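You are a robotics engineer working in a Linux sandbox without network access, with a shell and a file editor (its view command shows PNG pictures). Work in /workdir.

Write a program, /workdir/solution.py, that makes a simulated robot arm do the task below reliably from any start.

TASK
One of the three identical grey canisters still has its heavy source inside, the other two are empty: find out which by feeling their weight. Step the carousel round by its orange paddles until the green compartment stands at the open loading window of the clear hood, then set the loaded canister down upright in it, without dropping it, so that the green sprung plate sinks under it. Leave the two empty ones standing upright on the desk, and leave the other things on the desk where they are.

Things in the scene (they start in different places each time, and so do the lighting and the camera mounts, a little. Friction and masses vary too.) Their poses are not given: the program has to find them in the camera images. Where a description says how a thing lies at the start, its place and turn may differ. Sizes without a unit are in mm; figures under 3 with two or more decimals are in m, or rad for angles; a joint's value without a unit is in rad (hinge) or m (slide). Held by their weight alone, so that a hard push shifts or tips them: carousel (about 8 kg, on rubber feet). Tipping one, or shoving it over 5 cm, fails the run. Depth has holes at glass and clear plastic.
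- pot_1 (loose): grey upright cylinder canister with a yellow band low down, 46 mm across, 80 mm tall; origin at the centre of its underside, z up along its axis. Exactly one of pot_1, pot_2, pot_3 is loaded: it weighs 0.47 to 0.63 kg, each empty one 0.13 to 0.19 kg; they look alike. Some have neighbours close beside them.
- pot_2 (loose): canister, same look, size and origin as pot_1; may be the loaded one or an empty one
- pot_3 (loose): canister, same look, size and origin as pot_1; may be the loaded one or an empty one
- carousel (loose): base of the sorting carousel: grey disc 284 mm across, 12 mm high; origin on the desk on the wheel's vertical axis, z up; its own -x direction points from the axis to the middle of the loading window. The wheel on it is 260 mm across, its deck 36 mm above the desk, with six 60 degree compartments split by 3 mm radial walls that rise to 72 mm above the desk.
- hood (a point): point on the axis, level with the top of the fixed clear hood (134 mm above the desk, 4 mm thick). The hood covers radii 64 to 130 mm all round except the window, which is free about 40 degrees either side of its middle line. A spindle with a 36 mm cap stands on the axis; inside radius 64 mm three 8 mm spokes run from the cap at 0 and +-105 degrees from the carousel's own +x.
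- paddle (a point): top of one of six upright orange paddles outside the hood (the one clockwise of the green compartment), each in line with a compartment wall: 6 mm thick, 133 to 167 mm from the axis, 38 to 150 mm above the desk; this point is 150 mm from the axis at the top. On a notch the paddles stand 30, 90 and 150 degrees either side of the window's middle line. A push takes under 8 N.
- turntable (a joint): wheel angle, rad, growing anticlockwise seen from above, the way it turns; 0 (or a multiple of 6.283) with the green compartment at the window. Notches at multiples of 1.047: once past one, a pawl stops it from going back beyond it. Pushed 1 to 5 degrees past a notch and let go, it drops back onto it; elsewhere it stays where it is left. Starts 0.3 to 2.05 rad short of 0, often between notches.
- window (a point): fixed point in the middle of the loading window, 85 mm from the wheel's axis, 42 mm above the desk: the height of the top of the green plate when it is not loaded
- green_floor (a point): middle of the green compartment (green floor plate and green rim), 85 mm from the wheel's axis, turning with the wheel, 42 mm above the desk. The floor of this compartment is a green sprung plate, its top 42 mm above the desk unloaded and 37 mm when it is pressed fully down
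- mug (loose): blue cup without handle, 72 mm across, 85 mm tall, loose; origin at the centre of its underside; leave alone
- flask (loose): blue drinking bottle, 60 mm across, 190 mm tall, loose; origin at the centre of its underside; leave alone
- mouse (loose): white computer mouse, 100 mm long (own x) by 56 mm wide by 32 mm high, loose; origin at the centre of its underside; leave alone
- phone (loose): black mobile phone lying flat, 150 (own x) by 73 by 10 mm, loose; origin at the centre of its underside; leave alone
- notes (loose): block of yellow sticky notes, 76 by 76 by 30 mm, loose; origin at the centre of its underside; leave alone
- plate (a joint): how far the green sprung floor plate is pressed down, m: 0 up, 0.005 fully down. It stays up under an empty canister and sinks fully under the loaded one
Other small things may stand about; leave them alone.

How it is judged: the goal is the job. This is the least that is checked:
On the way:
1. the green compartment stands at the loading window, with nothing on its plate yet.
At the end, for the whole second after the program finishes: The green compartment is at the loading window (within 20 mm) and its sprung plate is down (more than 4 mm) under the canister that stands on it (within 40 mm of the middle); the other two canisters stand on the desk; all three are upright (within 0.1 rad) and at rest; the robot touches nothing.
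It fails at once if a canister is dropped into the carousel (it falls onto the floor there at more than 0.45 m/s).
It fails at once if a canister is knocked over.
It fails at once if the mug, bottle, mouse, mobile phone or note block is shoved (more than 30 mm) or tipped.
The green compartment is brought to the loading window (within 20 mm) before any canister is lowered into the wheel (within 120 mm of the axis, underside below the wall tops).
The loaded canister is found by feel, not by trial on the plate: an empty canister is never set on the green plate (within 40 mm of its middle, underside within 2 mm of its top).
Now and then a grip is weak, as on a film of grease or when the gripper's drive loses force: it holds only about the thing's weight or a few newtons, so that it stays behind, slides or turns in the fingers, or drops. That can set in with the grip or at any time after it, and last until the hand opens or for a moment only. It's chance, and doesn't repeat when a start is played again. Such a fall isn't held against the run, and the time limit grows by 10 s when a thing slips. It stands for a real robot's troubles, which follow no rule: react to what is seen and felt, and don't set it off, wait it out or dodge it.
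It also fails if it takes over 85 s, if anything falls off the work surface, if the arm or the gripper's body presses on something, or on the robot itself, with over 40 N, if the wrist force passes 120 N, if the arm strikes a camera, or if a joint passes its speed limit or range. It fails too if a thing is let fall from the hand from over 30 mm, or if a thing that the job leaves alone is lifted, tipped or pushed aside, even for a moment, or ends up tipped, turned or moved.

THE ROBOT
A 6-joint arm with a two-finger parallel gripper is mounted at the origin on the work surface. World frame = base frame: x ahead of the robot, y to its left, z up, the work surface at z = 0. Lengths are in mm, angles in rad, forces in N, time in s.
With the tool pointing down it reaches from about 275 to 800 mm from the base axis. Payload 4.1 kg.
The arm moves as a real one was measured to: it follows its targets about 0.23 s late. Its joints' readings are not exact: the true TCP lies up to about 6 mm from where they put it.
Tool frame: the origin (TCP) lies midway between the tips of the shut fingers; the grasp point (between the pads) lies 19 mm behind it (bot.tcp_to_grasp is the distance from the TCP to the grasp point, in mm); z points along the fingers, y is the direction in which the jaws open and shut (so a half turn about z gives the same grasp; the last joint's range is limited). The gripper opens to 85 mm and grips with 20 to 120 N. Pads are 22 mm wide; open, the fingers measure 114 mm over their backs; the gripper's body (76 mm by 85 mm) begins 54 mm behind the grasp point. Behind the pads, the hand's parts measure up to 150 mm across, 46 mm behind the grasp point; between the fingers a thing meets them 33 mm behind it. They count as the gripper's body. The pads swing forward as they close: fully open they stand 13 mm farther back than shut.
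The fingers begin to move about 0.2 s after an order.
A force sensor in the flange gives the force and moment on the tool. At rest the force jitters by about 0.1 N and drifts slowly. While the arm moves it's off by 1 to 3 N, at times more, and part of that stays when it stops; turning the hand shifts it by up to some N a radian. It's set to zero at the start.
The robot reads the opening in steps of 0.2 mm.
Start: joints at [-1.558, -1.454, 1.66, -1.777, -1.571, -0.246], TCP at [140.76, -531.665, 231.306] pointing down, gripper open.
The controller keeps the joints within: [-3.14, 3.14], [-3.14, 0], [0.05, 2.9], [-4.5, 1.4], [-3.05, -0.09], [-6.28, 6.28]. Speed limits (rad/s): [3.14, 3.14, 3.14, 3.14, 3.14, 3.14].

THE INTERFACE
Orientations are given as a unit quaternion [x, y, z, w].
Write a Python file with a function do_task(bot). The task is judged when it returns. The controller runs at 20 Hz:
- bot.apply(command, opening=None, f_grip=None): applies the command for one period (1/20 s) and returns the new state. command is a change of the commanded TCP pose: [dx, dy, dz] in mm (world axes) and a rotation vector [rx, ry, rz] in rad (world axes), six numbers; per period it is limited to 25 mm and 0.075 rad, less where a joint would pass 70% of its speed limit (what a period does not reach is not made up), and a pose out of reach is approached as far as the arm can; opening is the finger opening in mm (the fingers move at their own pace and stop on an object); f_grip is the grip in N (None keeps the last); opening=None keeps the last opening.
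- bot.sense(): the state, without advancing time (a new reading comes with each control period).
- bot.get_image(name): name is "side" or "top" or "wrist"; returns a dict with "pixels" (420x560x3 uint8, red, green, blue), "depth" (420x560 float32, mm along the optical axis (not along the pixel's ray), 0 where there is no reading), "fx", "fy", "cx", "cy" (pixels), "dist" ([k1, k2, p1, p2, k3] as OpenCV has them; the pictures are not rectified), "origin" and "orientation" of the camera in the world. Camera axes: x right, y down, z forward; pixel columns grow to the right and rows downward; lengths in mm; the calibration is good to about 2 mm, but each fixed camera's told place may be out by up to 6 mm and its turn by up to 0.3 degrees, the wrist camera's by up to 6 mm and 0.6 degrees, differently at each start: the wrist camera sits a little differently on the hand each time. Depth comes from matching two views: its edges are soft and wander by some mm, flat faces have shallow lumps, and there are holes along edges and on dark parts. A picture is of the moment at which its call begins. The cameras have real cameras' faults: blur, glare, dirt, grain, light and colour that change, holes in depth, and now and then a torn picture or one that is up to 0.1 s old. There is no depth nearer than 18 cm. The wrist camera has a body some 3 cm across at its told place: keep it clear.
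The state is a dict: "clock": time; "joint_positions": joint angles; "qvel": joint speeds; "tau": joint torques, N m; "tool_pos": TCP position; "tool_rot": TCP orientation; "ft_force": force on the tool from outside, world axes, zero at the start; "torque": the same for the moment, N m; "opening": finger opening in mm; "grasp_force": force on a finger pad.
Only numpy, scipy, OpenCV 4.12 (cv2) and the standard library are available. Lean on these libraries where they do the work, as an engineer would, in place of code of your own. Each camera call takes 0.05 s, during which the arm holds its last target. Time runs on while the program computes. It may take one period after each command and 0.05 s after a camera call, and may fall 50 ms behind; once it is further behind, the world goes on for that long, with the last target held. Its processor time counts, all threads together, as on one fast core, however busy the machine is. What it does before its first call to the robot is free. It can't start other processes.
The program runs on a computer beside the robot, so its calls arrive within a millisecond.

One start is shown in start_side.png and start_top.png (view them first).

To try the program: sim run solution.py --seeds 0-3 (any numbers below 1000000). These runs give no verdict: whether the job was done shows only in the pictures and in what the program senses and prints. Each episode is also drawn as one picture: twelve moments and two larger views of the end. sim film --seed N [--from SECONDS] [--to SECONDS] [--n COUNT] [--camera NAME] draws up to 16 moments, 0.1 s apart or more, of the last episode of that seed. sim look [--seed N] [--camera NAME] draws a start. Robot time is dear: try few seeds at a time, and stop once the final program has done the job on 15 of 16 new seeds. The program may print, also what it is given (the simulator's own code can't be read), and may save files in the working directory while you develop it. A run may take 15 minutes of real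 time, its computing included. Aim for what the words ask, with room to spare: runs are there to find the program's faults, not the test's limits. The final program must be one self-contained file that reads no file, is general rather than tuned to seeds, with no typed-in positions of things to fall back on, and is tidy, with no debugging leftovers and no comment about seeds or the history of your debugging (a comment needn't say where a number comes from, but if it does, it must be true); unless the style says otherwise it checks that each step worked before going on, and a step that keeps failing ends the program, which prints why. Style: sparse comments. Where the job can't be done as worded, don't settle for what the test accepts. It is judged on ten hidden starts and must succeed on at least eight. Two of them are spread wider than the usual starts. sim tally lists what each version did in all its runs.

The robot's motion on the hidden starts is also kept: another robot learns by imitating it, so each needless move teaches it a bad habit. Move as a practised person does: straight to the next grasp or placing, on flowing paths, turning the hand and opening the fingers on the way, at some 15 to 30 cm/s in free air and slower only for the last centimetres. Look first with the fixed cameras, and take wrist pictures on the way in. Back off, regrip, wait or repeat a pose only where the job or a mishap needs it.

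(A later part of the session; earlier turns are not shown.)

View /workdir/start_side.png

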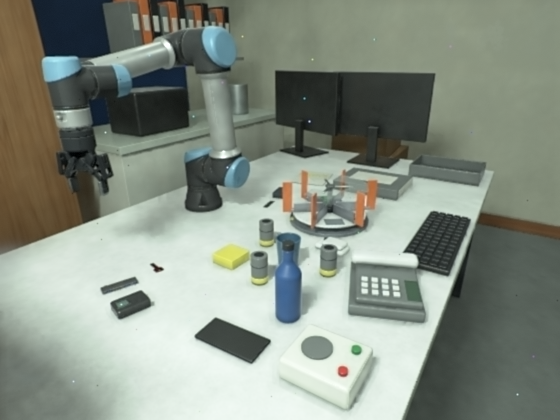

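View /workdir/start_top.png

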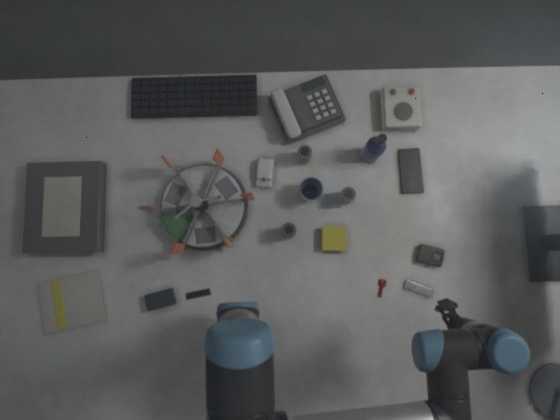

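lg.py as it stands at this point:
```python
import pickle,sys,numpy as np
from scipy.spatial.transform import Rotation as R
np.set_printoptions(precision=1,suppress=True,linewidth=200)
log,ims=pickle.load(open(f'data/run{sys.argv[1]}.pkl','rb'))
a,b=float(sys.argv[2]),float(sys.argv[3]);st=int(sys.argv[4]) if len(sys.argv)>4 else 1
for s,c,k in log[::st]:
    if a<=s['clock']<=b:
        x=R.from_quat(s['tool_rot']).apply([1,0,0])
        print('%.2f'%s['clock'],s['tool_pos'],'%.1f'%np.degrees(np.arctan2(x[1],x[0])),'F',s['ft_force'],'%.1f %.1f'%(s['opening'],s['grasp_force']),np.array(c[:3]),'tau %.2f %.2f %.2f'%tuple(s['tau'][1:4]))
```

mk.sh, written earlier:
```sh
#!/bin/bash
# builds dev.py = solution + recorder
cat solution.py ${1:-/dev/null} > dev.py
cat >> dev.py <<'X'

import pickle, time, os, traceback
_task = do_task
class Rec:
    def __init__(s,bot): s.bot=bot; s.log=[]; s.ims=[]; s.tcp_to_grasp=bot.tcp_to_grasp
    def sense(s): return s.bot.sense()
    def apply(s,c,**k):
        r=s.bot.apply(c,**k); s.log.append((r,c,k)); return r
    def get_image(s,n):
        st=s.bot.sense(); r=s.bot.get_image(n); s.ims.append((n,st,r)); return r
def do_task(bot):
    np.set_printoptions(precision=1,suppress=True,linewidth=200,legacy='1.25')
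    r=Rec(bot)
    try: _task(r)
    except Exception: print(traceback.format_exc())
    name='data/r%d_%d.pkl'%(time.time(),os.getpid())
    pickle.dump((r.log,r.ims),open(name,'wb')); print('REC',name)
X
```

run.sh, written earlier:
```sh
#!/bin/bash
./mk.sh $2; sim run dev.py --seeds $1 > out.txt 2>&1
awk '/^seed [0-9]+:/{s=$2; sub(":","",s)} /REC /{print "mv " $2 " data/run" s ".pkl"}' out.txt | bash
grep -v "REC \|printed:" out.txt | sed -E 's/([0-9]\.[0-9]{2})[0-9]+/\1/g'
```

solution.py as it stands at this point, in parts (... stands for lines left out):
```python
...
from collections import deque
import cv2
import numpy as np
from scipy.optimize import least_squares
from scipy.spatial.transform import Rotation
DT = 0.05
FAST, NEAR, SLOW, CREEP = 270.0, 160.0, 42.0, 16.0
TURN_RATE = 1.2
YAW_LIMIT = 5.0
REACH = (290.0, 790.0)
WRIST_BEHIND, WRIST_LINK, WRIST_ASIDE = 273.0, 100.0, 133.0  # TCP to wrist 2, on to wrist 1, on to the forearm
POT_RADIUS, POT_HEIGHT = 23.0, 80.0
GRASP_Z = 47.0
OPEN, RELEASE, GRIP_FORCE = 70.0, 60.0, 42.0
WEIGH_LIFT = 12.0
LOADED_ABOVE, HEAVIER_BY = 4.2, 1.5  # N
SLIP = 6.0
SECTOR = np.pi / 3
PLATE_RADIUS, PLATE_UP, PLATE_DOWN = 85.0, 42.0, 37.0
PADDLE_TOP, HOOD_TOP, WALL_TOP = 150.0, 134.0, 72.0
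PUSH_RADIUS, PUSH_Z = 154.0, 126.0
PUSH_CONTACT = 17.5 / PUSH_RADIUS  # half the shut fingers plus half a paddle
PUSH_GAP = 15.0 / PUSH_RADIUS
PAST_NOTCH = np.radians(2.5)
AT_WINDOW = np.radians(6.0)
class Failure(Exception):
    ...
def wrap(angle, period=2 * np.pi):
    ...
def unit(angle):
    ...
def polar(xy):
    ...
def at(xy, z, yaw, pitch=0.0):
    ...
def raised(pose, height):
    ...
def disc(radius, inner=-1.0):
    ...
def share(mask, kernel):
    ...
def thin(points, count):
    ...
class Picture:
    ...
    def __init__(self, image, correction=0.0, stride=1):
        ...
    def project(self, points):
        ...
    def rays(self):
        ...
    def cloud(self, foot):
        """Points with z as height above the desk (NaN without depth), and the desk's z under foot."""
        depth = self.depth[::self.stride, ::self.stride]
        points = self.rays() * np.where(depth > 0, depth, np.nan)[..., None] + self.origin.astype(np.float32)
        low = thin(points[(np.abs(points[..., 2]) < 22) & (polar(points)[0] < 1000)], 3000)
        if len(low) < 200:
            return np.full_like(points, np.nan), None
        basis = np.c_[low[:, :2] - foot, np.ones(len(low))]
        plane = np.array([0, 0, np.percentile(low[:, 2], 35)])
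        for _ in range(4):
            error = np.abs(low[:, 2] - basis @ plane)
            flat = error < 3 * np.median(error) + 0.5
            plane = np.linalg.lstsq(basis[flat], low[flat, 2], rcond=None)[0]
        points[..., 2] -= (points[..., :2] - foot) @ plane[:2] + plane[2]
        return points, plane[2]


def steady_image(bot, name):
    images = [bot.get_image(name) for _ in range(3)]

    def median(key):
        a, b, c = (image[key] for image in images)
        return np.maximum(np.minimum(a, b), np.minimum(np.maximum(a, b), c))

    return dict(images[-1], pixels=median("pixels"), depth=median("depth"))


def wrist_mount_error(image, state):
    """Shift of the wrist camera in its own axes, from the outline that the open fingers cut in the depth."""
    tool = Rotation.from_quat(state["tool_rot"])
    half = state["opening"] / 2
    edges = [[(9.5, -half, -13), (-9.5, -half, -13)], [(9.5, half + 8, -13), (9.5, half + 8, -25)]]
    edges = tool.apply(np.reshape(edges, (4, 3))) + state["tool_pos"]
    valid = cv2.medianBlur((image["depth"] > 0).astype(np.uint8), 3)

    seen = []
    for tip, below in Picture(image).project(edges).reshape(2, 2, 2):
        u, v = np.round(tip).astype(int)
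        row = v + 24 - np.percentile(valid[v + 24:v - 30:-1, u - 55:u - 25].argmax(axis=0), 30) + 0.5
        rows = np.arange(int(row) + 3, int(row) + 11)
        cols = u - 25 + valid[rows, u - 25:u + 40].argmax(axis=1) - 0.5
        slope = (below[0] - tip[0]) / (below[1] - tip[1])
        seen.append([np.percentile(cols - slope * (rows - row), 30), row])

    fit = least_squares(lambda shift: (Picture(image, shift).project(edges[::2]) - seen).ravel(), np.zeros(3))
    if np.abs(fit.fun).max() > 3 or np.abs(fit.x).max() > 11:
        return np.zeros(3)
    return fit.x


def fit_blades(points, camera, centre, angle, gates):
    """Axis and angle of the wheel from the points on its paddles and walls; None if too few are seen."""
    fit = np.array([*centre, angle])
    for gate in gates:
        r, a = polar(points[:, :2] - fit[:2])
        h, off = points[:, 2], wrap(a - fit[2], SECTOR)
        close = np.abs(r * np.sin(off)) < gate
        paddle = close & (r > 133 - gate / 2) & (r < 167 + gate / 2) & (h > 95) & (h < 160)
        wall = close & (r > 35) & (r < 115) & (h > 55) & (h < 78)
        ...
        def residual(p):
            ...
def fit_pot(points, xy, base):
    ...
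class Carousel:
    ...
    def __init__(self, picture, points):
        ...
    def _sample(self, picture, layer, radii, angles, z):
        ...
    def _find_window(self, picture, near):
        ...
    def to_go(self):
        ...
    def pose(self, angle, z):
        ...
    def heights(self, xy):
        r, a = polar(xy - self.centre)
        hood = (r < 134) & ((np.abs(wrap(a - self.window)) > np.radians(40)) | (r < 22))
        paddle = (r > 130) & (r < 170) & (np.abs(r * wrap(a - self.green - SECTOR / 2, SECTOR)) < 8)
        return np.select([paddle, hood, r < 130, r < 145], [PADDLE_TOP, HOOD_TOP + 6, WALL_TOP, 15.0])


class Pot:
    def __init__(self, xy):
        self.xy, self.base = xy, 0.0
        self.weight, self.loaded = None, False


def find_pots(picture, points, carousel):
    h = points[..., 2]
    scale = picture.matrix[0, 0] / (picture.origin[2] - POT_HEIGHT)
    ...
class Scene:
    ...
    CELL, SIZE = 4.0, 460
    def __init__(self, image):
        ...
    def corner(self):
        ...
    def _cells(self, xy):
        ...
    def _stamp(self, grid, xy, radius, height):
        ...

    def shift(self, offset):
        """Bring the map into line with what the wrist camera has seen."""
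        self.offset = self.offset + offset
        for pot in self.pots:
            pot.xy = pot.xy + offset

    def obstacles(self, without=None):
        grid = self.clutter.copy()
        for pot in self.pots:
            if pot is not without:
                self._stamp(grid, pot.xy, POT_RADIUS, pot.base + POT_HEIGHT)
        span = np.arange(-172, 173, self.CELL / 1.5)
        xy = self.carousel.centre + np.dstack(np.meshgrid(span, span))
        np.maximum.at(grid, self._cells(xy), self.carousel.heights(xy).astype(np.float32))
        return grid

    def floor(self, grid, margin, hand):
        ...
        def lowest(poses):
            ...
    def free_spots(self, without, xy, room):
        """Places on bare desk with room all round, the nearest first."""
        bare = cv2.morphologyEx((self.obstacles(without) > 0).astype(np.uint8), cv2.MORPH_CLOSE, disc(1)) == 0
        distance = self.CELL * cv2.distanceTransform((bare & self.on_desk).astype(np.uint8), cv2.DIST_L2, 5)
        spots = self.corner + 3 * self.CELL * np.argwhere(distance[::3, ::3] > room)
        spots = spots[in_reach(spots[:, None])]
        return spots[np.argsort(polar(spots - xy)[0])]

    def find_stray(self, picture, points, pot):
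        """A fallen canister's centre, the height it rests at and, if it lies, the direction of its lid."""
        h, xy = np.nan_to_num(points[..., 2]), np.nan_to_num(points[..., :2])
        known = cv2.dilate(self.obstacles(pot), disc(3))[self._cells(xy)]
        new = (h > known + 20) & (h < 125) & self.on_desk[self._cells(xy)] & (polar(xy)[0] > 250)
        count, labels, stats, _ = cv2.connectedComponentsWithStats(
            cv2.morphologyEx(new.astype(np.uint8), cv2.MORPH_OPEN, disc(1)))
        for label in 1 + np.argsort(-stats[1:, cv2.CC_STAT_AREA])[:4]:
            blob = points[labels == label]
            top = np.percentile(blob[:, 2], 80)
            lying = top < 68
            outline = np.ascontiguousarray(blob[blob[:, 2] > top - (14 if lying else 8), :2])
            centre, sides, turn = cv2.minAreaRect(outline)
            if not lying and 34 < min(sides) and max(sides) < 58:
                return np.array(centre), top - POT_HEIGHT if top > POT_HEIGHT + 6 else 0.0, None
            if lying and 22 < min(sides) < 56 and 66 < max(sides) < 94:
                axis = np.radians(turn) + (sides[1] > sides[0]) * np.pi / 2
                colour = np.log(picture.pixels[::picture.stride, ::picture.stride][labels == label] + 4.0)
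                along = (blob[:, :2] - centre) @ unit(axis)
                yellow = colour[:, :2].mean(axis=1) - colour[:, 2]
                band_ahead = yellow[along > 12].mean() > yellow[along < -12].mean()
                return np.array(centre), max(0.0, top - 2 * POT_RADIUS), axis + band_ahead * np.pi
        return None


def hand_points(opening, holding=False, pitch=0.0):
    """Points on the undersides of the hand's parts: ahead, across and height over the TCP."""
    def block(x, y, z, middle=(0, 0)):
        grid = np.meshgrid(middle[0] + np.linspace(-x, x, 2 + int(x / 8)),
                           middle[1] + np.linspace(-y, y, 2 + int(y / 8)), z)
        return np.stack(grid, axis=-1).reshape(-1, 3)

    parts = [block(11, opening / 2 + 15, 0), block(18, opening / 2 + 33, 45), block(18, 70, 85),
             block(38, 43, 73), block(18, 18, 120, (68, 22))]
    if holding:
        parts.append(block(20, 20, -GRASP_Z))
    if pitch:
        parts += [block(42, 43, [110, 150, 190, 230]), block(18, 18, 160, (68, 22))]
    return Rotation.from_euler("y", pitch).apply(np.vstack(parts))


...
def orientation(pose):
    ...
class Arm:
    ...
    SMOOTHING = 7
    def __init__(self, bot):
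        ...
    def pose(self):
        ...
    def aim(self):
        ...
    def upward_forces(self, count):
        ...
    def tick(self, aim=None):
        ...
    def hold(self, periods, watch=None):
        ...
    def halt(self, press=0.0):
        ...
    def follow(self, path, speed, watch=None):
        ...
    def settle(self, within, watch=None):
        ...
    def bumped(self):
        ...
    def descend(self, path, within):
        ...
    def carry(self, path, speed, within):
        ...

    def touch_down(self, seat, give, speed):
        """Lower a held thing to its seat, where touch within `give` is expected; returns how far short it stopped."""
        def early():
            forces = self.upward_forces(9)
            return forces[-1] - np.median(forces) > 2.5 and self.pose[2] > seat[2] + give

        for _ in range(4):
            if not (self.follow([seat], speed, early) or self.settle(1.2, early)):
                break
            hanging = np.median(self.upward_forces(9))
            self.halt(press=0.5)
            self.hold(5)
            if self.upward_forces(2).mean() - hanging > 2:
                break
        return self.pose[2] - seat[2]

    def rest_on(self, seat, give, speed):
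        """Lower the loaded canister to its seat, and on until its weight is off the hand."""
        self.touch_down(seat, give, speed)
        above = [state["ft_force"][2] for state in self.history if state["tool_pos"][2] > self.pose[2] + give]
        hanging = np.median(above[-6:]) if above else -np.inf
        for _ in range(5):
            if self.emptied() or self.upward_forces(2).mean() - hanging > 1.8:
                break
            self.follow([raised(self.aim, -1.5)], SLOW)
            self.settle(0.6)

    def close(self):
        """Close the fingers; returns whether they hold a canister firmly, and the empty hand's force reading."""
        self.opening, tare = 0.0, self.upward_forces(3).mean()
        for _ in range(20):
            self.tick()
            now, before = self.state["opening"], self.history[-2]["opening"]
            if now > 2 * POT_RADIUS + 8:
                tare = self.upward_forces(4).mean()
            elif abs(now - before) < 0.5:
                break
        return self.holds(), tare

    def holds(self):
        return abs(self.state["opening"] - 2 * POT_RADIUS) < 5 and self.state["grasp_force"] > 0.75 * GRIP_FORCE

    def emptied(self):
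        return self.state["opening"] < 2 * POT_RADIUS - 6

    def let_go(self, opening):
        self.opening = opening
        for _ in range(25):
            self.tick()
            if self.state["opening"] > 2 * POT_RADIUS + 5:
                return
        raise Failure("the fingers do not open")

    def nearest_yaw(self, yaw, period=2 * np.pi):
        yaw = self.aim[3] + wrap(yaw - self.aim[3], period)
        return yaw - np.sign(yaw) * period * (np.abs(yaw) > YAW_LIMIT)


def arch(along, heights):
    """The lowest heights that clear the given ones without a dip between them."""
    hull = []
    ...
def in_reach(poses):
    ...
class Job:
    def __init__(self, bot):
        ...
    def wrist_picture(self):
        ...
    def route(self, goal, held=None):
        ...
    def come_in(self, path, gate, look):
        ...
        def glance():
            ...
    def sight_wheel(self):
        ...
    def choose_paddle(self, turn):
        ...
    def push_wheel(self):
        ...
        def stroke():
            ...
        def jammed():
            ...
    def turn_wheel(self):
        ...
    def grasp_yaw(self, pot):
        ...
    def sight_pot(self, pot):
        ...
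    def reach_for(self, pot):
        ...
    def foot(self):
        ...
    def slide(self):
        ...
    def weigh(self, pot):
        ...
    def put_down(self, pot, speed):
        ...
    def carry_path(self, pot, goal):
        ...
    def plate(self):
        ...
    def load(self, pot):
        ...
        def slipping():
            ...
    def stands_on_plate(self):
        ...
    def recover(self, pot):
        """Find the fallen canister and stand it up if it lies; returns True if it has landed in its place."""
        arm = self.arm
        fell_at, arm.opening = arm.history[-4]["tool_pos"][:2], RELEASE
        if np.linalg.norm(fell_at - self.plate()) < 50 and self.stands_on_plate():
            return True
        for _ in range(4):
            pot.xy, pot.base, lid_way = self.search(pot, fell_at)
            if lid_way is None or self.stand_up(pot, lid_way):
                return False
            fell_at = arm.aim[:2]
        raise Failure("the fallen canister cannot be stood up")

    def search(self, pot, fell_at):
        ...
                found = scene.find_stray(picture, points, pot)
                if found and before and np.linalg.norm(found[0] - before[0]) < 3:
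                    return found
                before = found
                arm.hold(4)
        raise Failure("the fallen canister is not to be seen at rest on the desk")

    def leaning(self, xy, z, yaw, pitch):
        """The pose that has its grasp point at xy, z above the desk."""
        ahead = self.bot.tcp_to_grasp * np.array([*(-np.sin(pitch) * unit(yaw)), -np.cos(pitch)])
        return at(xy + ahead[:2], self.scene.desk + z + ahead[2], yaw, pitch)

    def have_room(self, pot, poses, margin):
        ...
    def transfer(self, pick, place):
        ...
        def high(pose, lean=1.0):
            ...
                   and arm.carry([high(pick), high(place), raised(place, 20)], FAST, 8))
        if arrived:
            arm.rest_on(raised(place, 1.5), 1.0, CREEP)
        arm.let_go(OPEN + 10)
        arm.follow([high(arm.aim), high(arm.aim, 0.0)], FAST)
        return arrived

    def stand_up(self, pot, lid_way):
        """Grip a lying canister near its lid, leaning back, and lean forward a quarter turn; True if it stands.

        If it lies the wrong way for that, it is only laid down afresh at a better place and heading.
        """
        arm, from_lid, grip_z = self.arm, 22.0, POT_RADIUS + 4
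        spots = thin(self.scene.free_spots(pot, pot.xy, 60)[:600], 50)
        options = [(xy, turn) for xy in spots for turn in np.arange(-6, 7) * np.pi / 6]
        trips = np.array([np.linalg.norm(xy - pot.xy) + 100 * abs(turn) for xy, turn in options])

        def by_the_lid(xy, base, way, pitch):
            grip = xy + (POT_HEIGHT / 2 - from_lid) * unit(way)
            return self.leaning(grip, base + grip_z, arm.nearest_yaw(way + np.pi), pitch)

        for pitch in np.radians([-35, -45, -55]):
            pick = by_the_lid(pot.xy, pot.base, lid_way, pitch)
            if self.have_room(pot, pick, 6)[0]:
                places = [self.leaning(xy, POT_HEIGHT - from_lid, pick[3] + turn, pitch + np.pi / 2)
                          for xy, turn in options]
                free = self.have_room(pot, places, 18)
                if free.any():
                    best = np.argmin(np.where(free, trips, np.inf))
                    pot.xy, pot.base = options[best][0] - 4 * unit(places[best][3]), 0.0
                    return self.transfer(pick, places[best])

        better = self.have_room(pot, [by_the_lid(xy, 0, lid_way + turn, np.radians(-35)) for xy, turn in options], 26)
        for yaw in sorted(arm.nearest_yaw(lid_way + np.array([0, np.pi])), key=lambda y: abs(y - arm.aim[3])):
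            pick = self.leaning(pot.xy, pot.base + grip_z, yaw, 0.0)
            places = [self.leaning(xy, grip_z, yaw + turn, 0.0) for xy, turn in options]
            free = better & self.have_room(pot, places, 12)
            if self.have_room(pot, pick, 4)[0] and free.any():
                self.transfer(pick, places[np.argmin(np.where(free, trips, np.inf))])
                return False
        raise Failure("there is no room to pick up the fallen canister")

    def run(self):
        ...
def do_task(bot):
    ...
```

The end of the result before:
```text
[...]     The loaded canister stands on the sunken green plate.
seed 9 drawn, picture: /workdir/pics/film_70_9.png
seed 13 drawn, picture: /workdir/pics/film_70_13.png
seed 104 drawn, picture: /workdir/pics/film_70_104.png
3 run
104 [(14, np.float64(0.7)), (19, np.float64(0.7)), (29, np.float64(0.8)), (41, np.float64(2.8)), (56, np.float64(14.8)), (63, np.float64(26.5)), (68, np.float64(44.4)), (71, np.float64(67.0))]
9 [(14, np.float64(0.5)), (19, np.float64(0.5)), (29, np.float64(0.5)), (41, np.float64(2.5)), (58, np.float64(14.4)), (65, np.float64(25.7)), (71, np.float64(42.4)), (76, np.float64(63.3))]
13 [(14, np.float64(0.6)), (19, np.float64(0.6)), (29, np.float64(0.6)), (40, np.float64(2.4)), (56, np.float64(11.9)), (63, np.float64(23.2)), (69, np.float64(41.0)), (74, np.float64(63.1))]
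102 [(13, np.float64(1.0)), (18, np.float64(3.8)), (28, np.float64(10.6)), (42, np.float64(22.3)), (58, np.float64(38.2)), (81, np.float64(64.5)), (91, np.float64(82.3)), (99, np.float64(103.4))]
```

```bash
cd /workdir; cat > t5.py <<'E'
import pickle,numpy as np,sys
from scipy.spatial.transform import Rotation as R
for sd in sys.argv[1:]:
    log,_=pickle.load(open(f'data/run{sd}.pkl','rb'))
    P=np.array([s['tool_pos'] for s,_,_ in log]);O=np.array([s['opening'] for s,_,_ in log]);o=[]
    for i in range(1,len(P)):
        if P[i,2]<60 and (O[i]>48)!=(O[i-1]>48):
            d=1 if O[i]>48 else -1;j=i
            while P[j,2]<82:j+=d
            f=(82-P[j-d,2])/(P[j,2]-P[j-d,2]);q=P[j-d]+f*(P[j]-P[j-d])
            o.append(('out' if d>0 else 'in',round(float(np.linalg.norm(q[:2]-P[i,:2])),1)))
    print(sd,o)
E
python3 t5.py 104 9 13 102 103 10 14 31
```

```text
104 [('in', 0.2), ('out', 2.9), ('in', 0.3)]
9 [('in', 0.1), ('out', 3.8), ('in', 0.2)]
13 [('in', 0.1)]
102 [('in', 0.3), ('out', 3.8), ('in', 0.2), ('out', 2.9), ('in', 0.3)]
103 [('in', 0.2), ('out', 3.3), ('in', 0.2), ('out', 3.1), ('in', 0.4)]
10 [('in', 0.3), ('out', 2.0), ('in', 0.3)]
14 [('in', 0.1), ('out', 3.0), ('in', 0.3)]
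31 [('in', 0.1), ('out', 0.2), ('in', 0.2)]
```

```bash
cd /workdir; ./run.sh 13,9 inj_drop.py; md5sum solution.py; sim run solution.py --seeds 200-207 | tee f1.txt
```

```text
seed 13: ran (21.68 s, 0.08 s of it while the program computed)
  peaks (forces smoothed over 0.04 s; joint_speed as a share of its limit): {'wrist_N': 10.08, 'joint_speed': 0.47}
    The green compartment is at the window, 0.6 degrees off.
    The canister at (538, -136) weighs 6.4 N.
    The canister is slipping: setting it down to grip it afresh.
    The canister has fallen: looking for it.
    The canister at (538, -136) weighs 5.5 N.
    The loaded canister stands on the sunken green plate.
seed 9: stopped at 48.24 s: the program stopped with an error, or used up its computing time (48.24 s, 0.09 s of it while the program computed)
  peaks (forces smoothed over 0.04 s; joint_speed as a share of its limit): {'wrist_N': 70.39, 'joint_speed': 0.41}
    Traceback (most recent call last):
      File "/workdir/dev.py", line 1026, in do_task
        pickle.dump((r.log,r.ims),open(name,'wb')); print('REC',name)
        ~~~~~~~~~~~^^^^^^^^^^^^^^^^^^^^^^^^^^^^^^^
    OSError: [Errno 27] File too large
    The green compartment is at the window, -0.3 degrees off.
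    The canister at (439, -57) weighs 2.5 N.
    The canister at (532, -320) weighs 5.6 N.
    The canister is slipping: setting it down to grip it afresh.
    The canister has fallen: looking for it.
    The canister at (383, -19) weighs 1.7 N.
    The grip has slipped: gripping afresh.
    The canister at (383, -19) weighs 2.6 N.
    The canister at (544, -440) weighs 2.2 N.
    The canister at (384, -21) weighs 2.5 N.
    The canister at (384, -21) weighs 2.0 N.
    The grip is not firm: gripping afresh.
    Stopped: no canister could be found loaded and kept hold of.
seed 9 drawn, picture: /workdir/pics/film_72_9.png
seed 13 drawn, picture: /workdir/pics/film_72_13.png
2 run
5be347f492664f0da889452af0e00ce7  solution.py
seed 200: ran (17.03 s, 0.08 s of it while the program computed)
  peaks (forces smoothed over 0.04 s; joint_speed as a share of its limit): {'wrist_N': 12.43, 'joint_speed': 0.55}
  printed:
    The green compartment is at the window, -0.4 degrees off.
    The canister at (502, -139) weighs 7.0 N.
    The loaded canister stands on the sunken green plate.
seed 201: ran (21.35 s, 0.1 s of it while the program computed)
  peaks (forces smoothed over 0.04 s; joint_speed as a share of its limit): {'wrist_N': 7.58, 'joint_speed': 0.53}
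  printed:
    The green compartment is at the window, 0.0 degrees off.
    The canister at (600, -192) weighs 2.3 N.
    The canister at (431, -241) weighs 5.9 N.
    The loaded canister stands on the sunken green plate.
seed 202: ran (29.16 s, 0.11 s of it while the program computed)
  peaks (forces smoothed over 0.04 s; joint_speed as a share of its limit): {'wrist_N': 11.51, 'joint_speed': 0.36}
  printed:
    The green compartment is at the window, 0.6 degrees off.
    The canister at (439, -61) weighs 2.7 N.
    The canister at (642, -301) weighs 2.0 N.
    The canister at (394, -430) weighs 5.3 N.
    The loaded canister stands on the sunken green plate.
seed 203: ran (27.99 s, 0.09 s of it while the program computed)
  peaks (forces smoothed over 0.04 s; joint_speed as a share of its limit): {'wrist_N': 10.0, 'joint_speed': 0.28}
  printed:
    The green compartment is at the window, -0.4 degrees off.
    The canister at (578, -109) weighs 2.3 N.
    The canister at (555, -288) weighs 2.4 N.
    The canister at (388, -389) weighs 6.8 N.
    The loaded canister stands on the sunken green plate.
seed 204: ran (25.17 s, 0.07 s of it while the program computed)
  peaks (forces smoothed over 0.04 s; joint_speed as a share of its limit): {'wrist_N': 10.55, 'joint_speed': 0.36}
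  printed:
    The green compartment is at the window, 0.2 degrees off.
    The canister at (515, -199) weighs 2.8 N.
    The canister at (639, -284) weighs 6.7 N.
    The loaded canister stands on the sunken green plate.
seed 205: ran (24.76 s, 0.11 s of it while the program computed)
  peaks (forces smoothed over 0.04 s; joint_speed as a share of its limit): {'wrist_N': 11.37, 'joint_speed': 0.4}
  printed:
    The green compartment is at the window, 0.3 degrees off.
    The canister at (533, -198) weighs 2.4 N.
    The grip has slipped: gripping afresh.
    The canister at (672, -185) weighs 5.4 N.
    The loaded canister stands on the sunken green plate.
seed 206: ran (25.76 s, 0.11 s of it while the program computed)
  peaks (forces smoothed over 0.04 s; joint_speed as a share of its limit): {'wrist_N': 8.65, 'joint_speed': 0.33}
  printed:
    The green compartment is at the window, 0.5 degrees off.
    The canister at (513, -105) weighs 1.9 N.
    The canister at (448, -274) weighs 2.4 N.
    The canister at (645, -272) weighs 6.9 N.
    The loaded canister stands on the sunken green plate.
seed 207: ran (20.95 s, 0.1 s of it while the program computed)
  peaks (forces smoothed over 0.04 s; joint_speed as a share of its limit): {'wrist_N': 9.06, 'joint_speed': 0.38}
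  printed:
    The green compartment is at the window, 0.7 degrees off.
    The canister at (471, -128) weighs 2.5 N.
    The canister at (525, -282) weighs 5.4 N.
    The loaded canister stands on the sunken green plate.
seed 200 drawn, picture: /workdir/pics/film_80_200.png
seed 201 drawn, picture: /workdir/pics/film_80_201.png
seed 202 drawn, picture: /workdir/pics/film_80_202.png
seed 203 drawn, picture: /workdir/pics/film_80_203.png
seed 204 drawn, picture: /workdir/pics/film_80_204.png
seed 205 drawn, picture: /workdir/pics/film_80_205.png
seed 206 drawn, picture: /workdir/pics/film_80_206.png
seed 207 drawn, picture: /workdir/pics/film_80_207.png
8 run
```

```bash
cd /workdir; sim film --seed 9 --from 16.6 --to 24 --n 16 --camera wrist; cp $(ls -t pics/part*_9.png | head -1) pics/a.png
```

View /workdir/pics/a.png

View /workdir/pics/film_72_9.png

```text
picture: /workdir/pics/part_3_9.png
```

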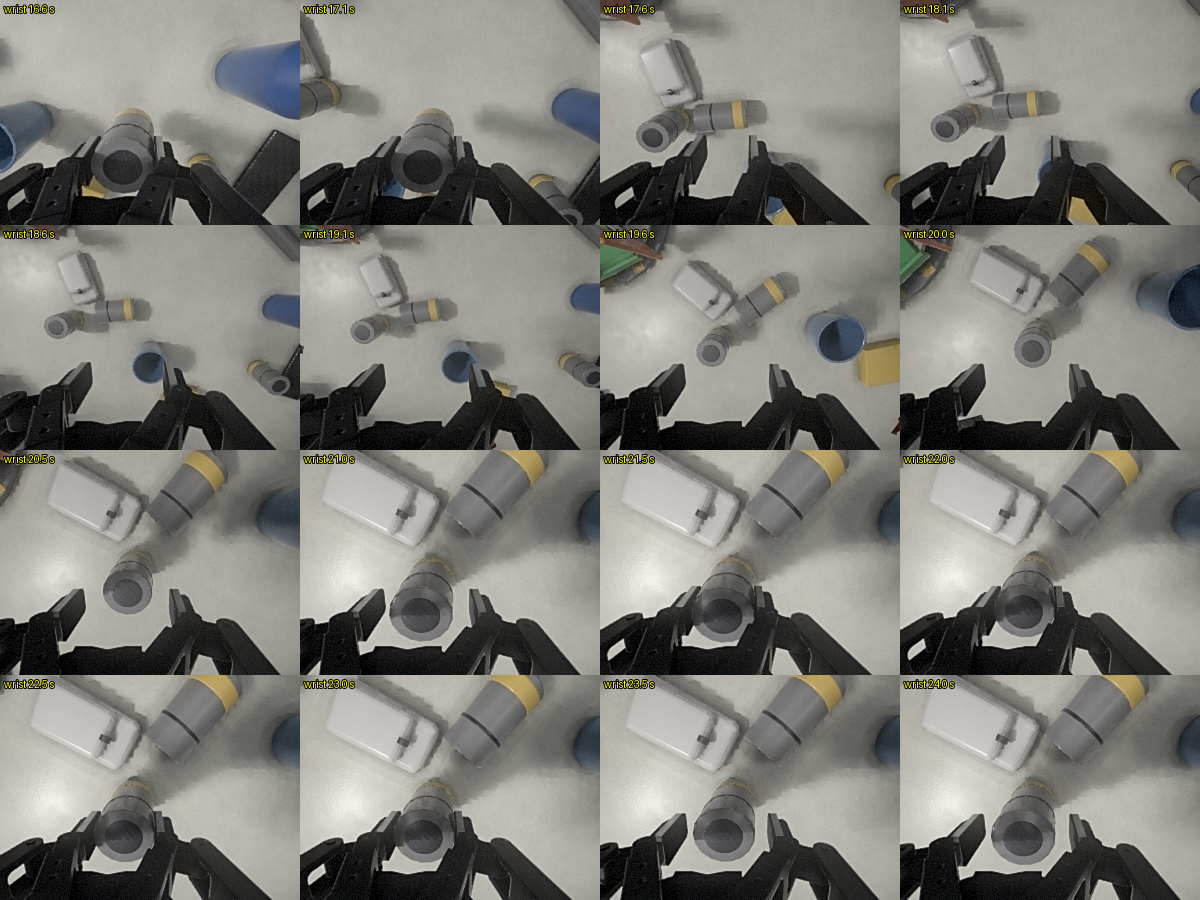

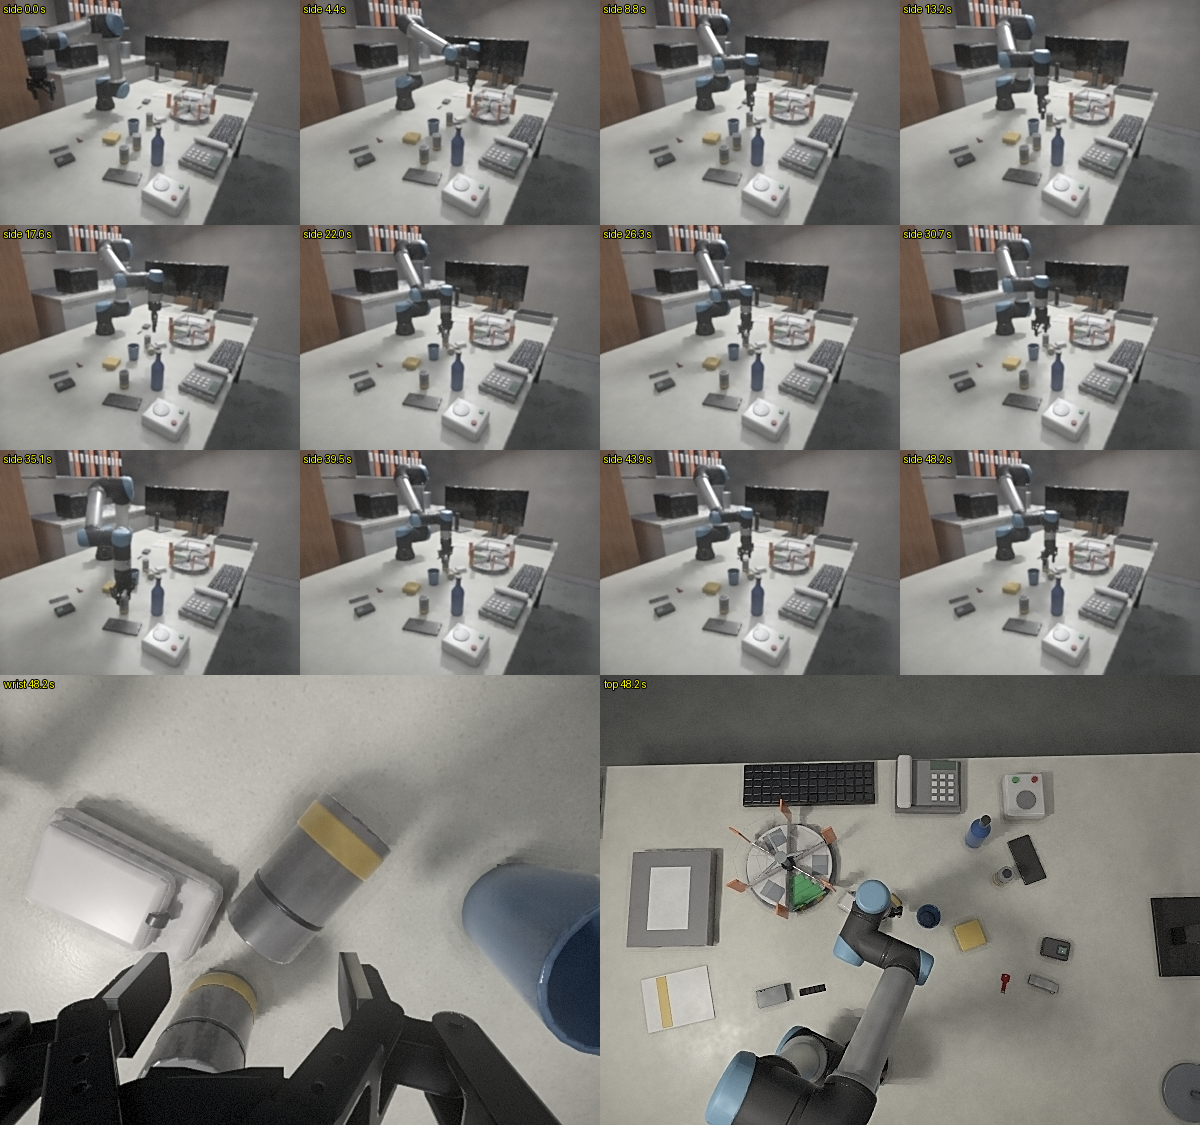

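```bash
cd /workdir; python3 - <<'E'
s=open('solution.py').read()
def rep(a,b):
    global s
    assert a in s,a
    s=s.replace(a,b)
rep('''    def __init__(self, xy):
        self.xy, self.base = xy, 0.0
''','''    """A canister: its centre, the height it rests at and, if it lies, the direction of its lid."""

    def __init__(self, xy, base=0.0, lid_way=None):
        self.xy, self.base, self.lid_way = xy, base, lid_way
''')
rep('''            if pot is not without:
                self._stamp(grid, pot.xy, POT_RADIUS, pot.base + POT_HEIGHT)
''','''            if pot not in without:
                self._stamp(grid, pot.xy, POT_RADIUS if pot.lid_way is None else 46, pot.base + POT_HEIGHT)
''')
rep("def obstacles(self, without=None):","def obstacles(self, *without):")
a=s.index("    def find_stray(");b=s.index("def hand_points(")
s=s[:a]+'''    def canisters_in(self, picture, points):
        """All canisters in a picture, standing or lying, told by how they rise above the rest of the map."""
        h, xy = np.nan_to_num(points[..., 2]), np.nan_to_num(points[..., :2])
        known = cv2.dilate(self.obstacles(*self.pots), disc(2))[self._cells(xy)]
        new = (h > known + 6) & self.on_desk[self._cells(xy)] & (polar(xy)[0] > 250)
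        found = []
        for lying, band in ((False, (h > 70) & (h < 125)), (True, (h > 35) & (h < 66))):
            count, labels = cv2.connectedComponents(
                cv2.morphologyEx((new & band).astype(np.uint8), cv2.MORPH_OPEN, disc(1)))
            for label in range(1, count):
                blob = points[labels == label]
                top = np.percentile(blob[:, 2], 70)
                centre, sides, turn = cv2.minAreaRect(np.ascontiguousarray(blob[blob[:, 2] > top - 12, :2]))
                centre = np.array(centre)
                if not lying and 34 < min(sides) and max(sides) < 58:
                    found.append(Pot(centre, top - POT_HEIGHT if top > POT_HEIGHT + 6 else 0.0))
                    new &= polar(xy - centre)[0] > POT_RADIUS + 6
                elif lying and 20 < min(sides) < 56 and 66 < max(sides) < 94:
                    axis = np.radians(turn) + (sides[1] > sides[0]) * np.pi / 2
                    colour = np.log(picture.pixels[::picture.stride, ::picture.stride][labels == label] + 4.0)
                    along = (blob[:, :2] - centre) @ unit(axis)
                    yellow = colour[:, :2].mean(axis=1) - colour[:, 2]
                    band_ahead = yellow[along > 12].mean() > yellow[along < -12].mean()
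                    found.append(Pot(centre, max(0.0, top - 2 * POT_RADIUS), axis + band_ahead * np.pi))
        return found


'''+s[b:]
rep('''        """Find the fallen canister and stand it up if it lies; returns True if it has landed in its place."""''','''        """Find the fallen canister and stand up any that lies; returns True if it has landed in its place."""''')
a=s.index("        for _ in range(4):\n            pot.xy, pot.base, lid_way");b=s.index("    def leaning(")
s=s[:a]+'''        for _ in range(4):
            self.search(pot, fell_at)
            for pot in self.scene.pots:
                if pot.lid_way is not None and not self.stand_up(pot):
                    break
            else:
                return False
            fell_at = arm.aim[:2]
        raise Failure("the fallen canister cannot be stood up")

    def search(self, fallen, fell_at):
        """Look down with the wrist camera, else swing aside for the top one, until all canisters are accounted for."""
        arm, scene = self.arm, self.scene
        r, a = polar(fell_at - 30 * unit(arm.aim[3]))
        above = at(np.clip(r, *REACH) * unit(a), scene.desk + 260, arm.aim[3])
        for goal, camera, tries in ((above, "wrist", 5), (at(self.home[:2], above[2], above[3]), "top", 10)):
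            arm.follow([raised(arm.aim, max(0, scene.desk + 170 - arm.aim[2]))], FAST)
            arm.follow(self.route(goal), FAST)
            arm.settle(15)
            before = []
            for _ in range(tries):
                picture = self.wrist_picture() if camera == "wrist" else Picture(steady_image(self.bot, "top"))
                points = picture.cloud(arm.pose[:2])[0]
                if camera == "top":
                    points[..., :2] += scene.offset
                seen = scene.canisters_in(picture, points)
                at_rest = all(any(np.linalg.norm(now.xy - old.xy) < 3 for old in before) for now in seen)
                if at_rest and self.account_for(seen, fallen, fell_at, 150 if camera == "wrist" else np.inf):
                    return
                before = seen
                arm.hold(4)
        raise Failure("the fallen canister is not to be seen at rest on the desk")

    def account_for(self, seen, fallen, fell_at, radius):
        """Match the canisters seen with the fallen one and those near enough to be hit; False if they do not tally."""
        strays, moved = list(seen), [fallen]
        for pot in self.scene.pots:
            if pot is not fallen:
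                same = [s for s in strays if s.lid_way is None and np.linalg.norm(s.xy - pot.xy) < 15]
                if same:
                    strays.remove(same[0])
                elif np.linalg.norm(pot.xy - fell_at) < radius:
                    moved.append(pot)
        if len(strays) != len(moved):
            return False
        for pot, stray in zip(moved, sorted(strays, key=lambda s: s.lid_way is None)):
            pot.xy, pot.base, pot.lid_way, pot.weight = stray.xy, stray.base, stray.lid_way, None
        return True

'''+s[b:]
rep("def stand_up(self, pot, lid_way):","def stand_up(self, pot):")
rep("arm, from_lid, grip_z = self.arm, 22.0, POT_RADIUS + 4","arm, lid_way, from_lid, grip_z = self.arm, pot.lid_way, 22.0, POT_RADIUS + 4")
rep("pot.xy, pot.base = options[best][0] - 4 * unit(places[best][3]), 0.0","pot.xy, pot.base, pot.lid_way = options[best][0] - 4 * unit(places[best][3]), 0.0, None")
rep("""        trips = np.array([np.linalg.norm(xy - pot.xy)""","""        trips = np.array([np.linalg.norm(xy - pot.xy)""")
open('solution.py','w').write(s)
E
sed -i 's/pickle.dump((r.log,r.ims)/pickle.dump((r.log,r.ims[:45])/' mk.sh; awk 'length>120{print NR}' solution.py; ./run.sh 9,18,8 inj_drop.py
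```

```text
seed 9: ran (27.94 s, 0.14 s of it while the program computed)
  peaks (forces smoothed over 0.04 s; joint_speed as a share of its limit): {'wrist_N': 7.71, 'joint_speed': 0.41}
    The green compartment is at the window, -0.3 degrees off.
    The canister at (439, -57) weighs 2.6 N.
    The canister at (532, -321) weighs 5.6 N.
    The canister is slipping: setting it down to grip it afresh.
    The canister has fallen: looking for it.
    The canister at (512, -149) weighs 5.8 N.
    The loaded canister stands on the sunken green plate.
seed 18: ran (45.16 s, 0.16 s of it while the program computed)
  peaks (forces smoothed over 0.04 s; joint_speed as a share of its limit): {'wrist_N': 40.97, 'joint_speed': 0.47}
    The green compartment is at the window, -0.6 degrees off.
    The canister at (507, -50) weighs 5.7 N.
    The canister is slipping: setting it down to grip it afresh.
    The canister has fallen: looking for it.
    The canister at (291, 63) weighs 5.1 N.
    The loaded canister stands on the sunken green plate.
seed 8: ran (30.93 s, 0.08 s of it while the program computed)
  peaks (forces smoothed over 0.04 s; joint_speed as a share of its limit): {'wrist_N': 9.74, 'joint_speed': 0.36}
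    The green compartment is at the window, 0.7 degrees off.
    The canister at (448, -209) weighs 2.1 N.
    The canister at (470, -287) weighs 2.4 N.
    The canister at (627, -315) weighs 5.8 N.
    The canister has fallen: looking for it.
    The canister at (629, -314) weighs 6.2 N.
    The loaded canister stands on the sunken green plate.
seed 8 drawn, picture: /workdir/pics/film_83_8.png
seed 9 drawn, picture: /workdir/pics/film_83_9.png
seed 18 drawn, picture: /workdir/pics/film_83_18.png
3 run
```

```bash
cd /workdir; cat > t6.py <<'E'
import pickle,numpy as np,copy,types
import solution as S
class B:
    def __init__(s,d): s.d=d;s.i=0
    def get_image(s,n): s.i+=1; return s.d[n][s.i%3]
o=[]
for s in range(32):
    d=pickle.load(open(f'data/s{s}.pkl','rb'));sc=S.Scene(d['top'][0]);p=S.Picture(S.steady_image(B(d),'top'))
    seen=sc.canisters_in(p,p.cloud(np.zeros(2))[0])
    true=[q.xy.copy() for q in sc.pots]; sc.pots[0].xy=true[0]+300; sc.pots[1].xy=true[1]+40
    ok=S.Job.account_for(types.SimpleNamespace(scene=sc),seen,sc.pots[0],true[0],np.inf)
    o.append((len(seen),ok and all(min(np.linalg.norm(q.xy-t) for q in sc.pots)<6 for t in true)))
print(o)
E
python3 t6.py; python3 lg.py 8 19.3 21.6 2 | cut -c1-70;python3 lg.py 13 10.9 13 2 | cut -c1-70
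```

```text
19.33 [ 626.7 -314.6   64.1] 105.0 F [ 7.6 11.4 -5.8] 44.8 43.5 [0. 0.
19.48 [ 626.7 -314.7   64.2] 105.0 F [ 7.5 11.8 -4.8] 44.4 43.4 [0.  0
19.58 [ 626.7 -314.7   64.6] 105.0 F [ 7.7 11.6 -5.5] 44.4 43.4 [0.  0
19.68 [ 626.6 -314.6   66.9] 105.0 F [ 7.3 12.  -4.5] 44.2 43.3 [0.  0
19.78 [ 626.6 -314.6   72.5] 105.0 F [ 6.9 11.6 -4.8] 43.9 43.3 [-0.2 
19.88 [ 626.6 -314.6   82. ] 105.0 F [ 7.5 11.6 -4. ] 42.1 42.3 [-2.9 
19.98 [ 625.3 -313.2   94.3] 104.6 F [ 8.1 11.4 -0.6] 26.8 0.0 [  6.8 
20.08 [ 624.3 -311.9   99.6] 104.3 F [ 7.3 12.1  1.1] 10.7 0.0 [0.  0.
20.18 [ 624.8 -312.6   97. ] 104.5 F [ 8.1 11.2 -0.7] 0.0 0.0 [0.  0. 
20.28 [ 625.4 -313.4  100.4] 104.7 F [ 7.5 11.3 -0.6] 13.4 0.0 [ 0.   
20.38 [ 626.  -313.9  112.3] 104.8 F [ 7.6 10.3 -0.7] 28.3 0.0 [ 0.3 -
20.48 [ 626.7 -315.   132.1] 104.8 F [ 5.8 12.7 -0.6] 43.3 0.0 [ 0.7 -
20.58 [ 627.7 -317.4  156.1] 104.8 F [ 7.8 11.6 -0.9] 58.2 0.0 [ 1.  -
20.68 [ 629.2 -321.6  181.8] 104.9 F [ 7.6 12.8  0.2] 60.0 0.0 [ 1.  -
20.78 [ 630.9 -327.5  207.2] 104.9 F [ 7.5 12.1 -0.9] 60.0 0.0 [ 0.7 -
20.88 [ 632.5 -333.5  229.4] 104.9 F [ 7.3 12.1  0.8] 52.0 0.0 [ 0.3 -
20.98 [ 633.6 -338.3  246.2] 104.8 F [ 7.1 10.5  0.9] 52.0 0.0 [0. 0. 
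21.13 [ 634.2 -342.   259.6] 104.8 F [ 7.6 11.2 -0.1] 60.0 0.0 [0. 0. 
21.23 [ 634.3 -342.9  263.1] 104.8 F [ 7.9 11.5  0. ] 60.0 0.0 [0. 0. 
21.38 [ 634.3 -343.4  265. ] 104.9 F [ 7.8 11.6 -0.6] 60.0 0.0 [-0.1  
21.53 [ 634.3 -343.2  264.6] 104.9 F [ 7.8 11.4 -0.4] 60.0 0.0 [-0.4  
10.93 [ 537.7 -136.2   63. ] 97.5 F [ 7.8 -1.1 -5.5] 44.8 43.5 [0. 0. 
11.08 [ 537.6 -136.2   63.2] 97.5 F [ 7.5 -0.7 -5.5] 44.8 43.5 [0.  0.
11.18 [ 537.6 -136.1   64.3] 97.5 F [ 7.3 -1.6 -6.3] 44.8 43.5 [0.  0.
11.28 [ 537.6 -136.2   68.2] 97.5 F [ 8.4 -0.7 -3.4] 44.8 37.6 [0.  0.
11.38 [ 537.7 -136.2   75.7] 97.5 F [ 7.9 -1.9 -3.6] 43.9 32.1 [-1.9  
11.48 [ 537.4 -136.4   86.9] 97.3 F [ 7.4 -1.1 -0.8] 35.0 0.0 [-2.7  0
11.58 [ 535.3 -136.4   97. ] 96.7 F [ 7.  -1.   2.4] 19.0 0.0 [ 0.6 -0
11.68 [ 535.5 -136.3   95.8] 96.8 F [ 7.1 -2.3 -0.4] 2.9 0.0 [0.  0.  
11.78 [ 536.1 -136.3   96. ] 97.0 F [ 6.8 -1.4 -0.6] 6.0 0.0 [ 0.   0.
11.88 [ 536.8 -136.4  103.9] 97.2 F [ 7.7 -2.1 -1.9] 21.0 0.0 [ 0.1 -0
11.98 [ 537.4 -136.8  120.1] 97.3 F [ 7.6 -2.1 -2.1] 35.9 0.0 [ 0.3 -1
12.08 [ 538.2 -138.3  142.4] 97.3 F [ 7.4 -1.5 -0.9] 50.8 0.0 [ 0.4 -3
12.18 [ 539.  -141.4  167.5] 97.3 F [ 8.5 -0.8  0.4] 60.0 0.0 [ 0.6 -4
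12.28 [ 540.  -146.5  193.3] 97.3 F [ 7.1 -1.2  0.8] 60.0 0.0 [ 0.4 -3
12.38 [ 540.9 -152.7  217.4] 97.3 F [ 7.3 -1.7  0.2] 54.2 0.0 [ 0.3 -1
12.48 [ 541.4 -158.2  237.1] 97.3 F [ 8.2 -0.9  0.5] 52.0 0.0 [ 0.1 -0
12.58 [ 541.6 -162.1  250.8] 97.3 F [ 7.8 -1.6  0. ] 52.0 0.0 [0. 0. 0
12.73 [ 541.6 -164.8  260.4] 97.3 F [ 7.2 -1.  -0.2] 60.0 0.0 [0. 0. 0
12.83 [ 541.5 -165.5  262.8] 97.3 F [ 7.2 -1.7 -0.2] 60.0 0.0 [0. 0. 0
Traceback (most recent call last):
  File "/workdir/t6.py", line 8, in <module>
    d=pickle.load(open(f'data/s{s}.pkl','rb'));sc=S.Scene(d['top'][0]);p=S.Picture(S.steady_image(B(d),'top'))
                                                  ~~~~~~~^^^^^^^^^^^^^
  File "/workdir/solution.py", line 298, in __init__
    self.carousel = Carousel(picture, points)
                    ~~~~~~~~^^^^^^^^^^^^^^^^^
  File "/workdir/solution.py", line 213, in __init__
    raise Failure("the carousel is not in sight")
solution.Failure: the carousel is not in sight
```

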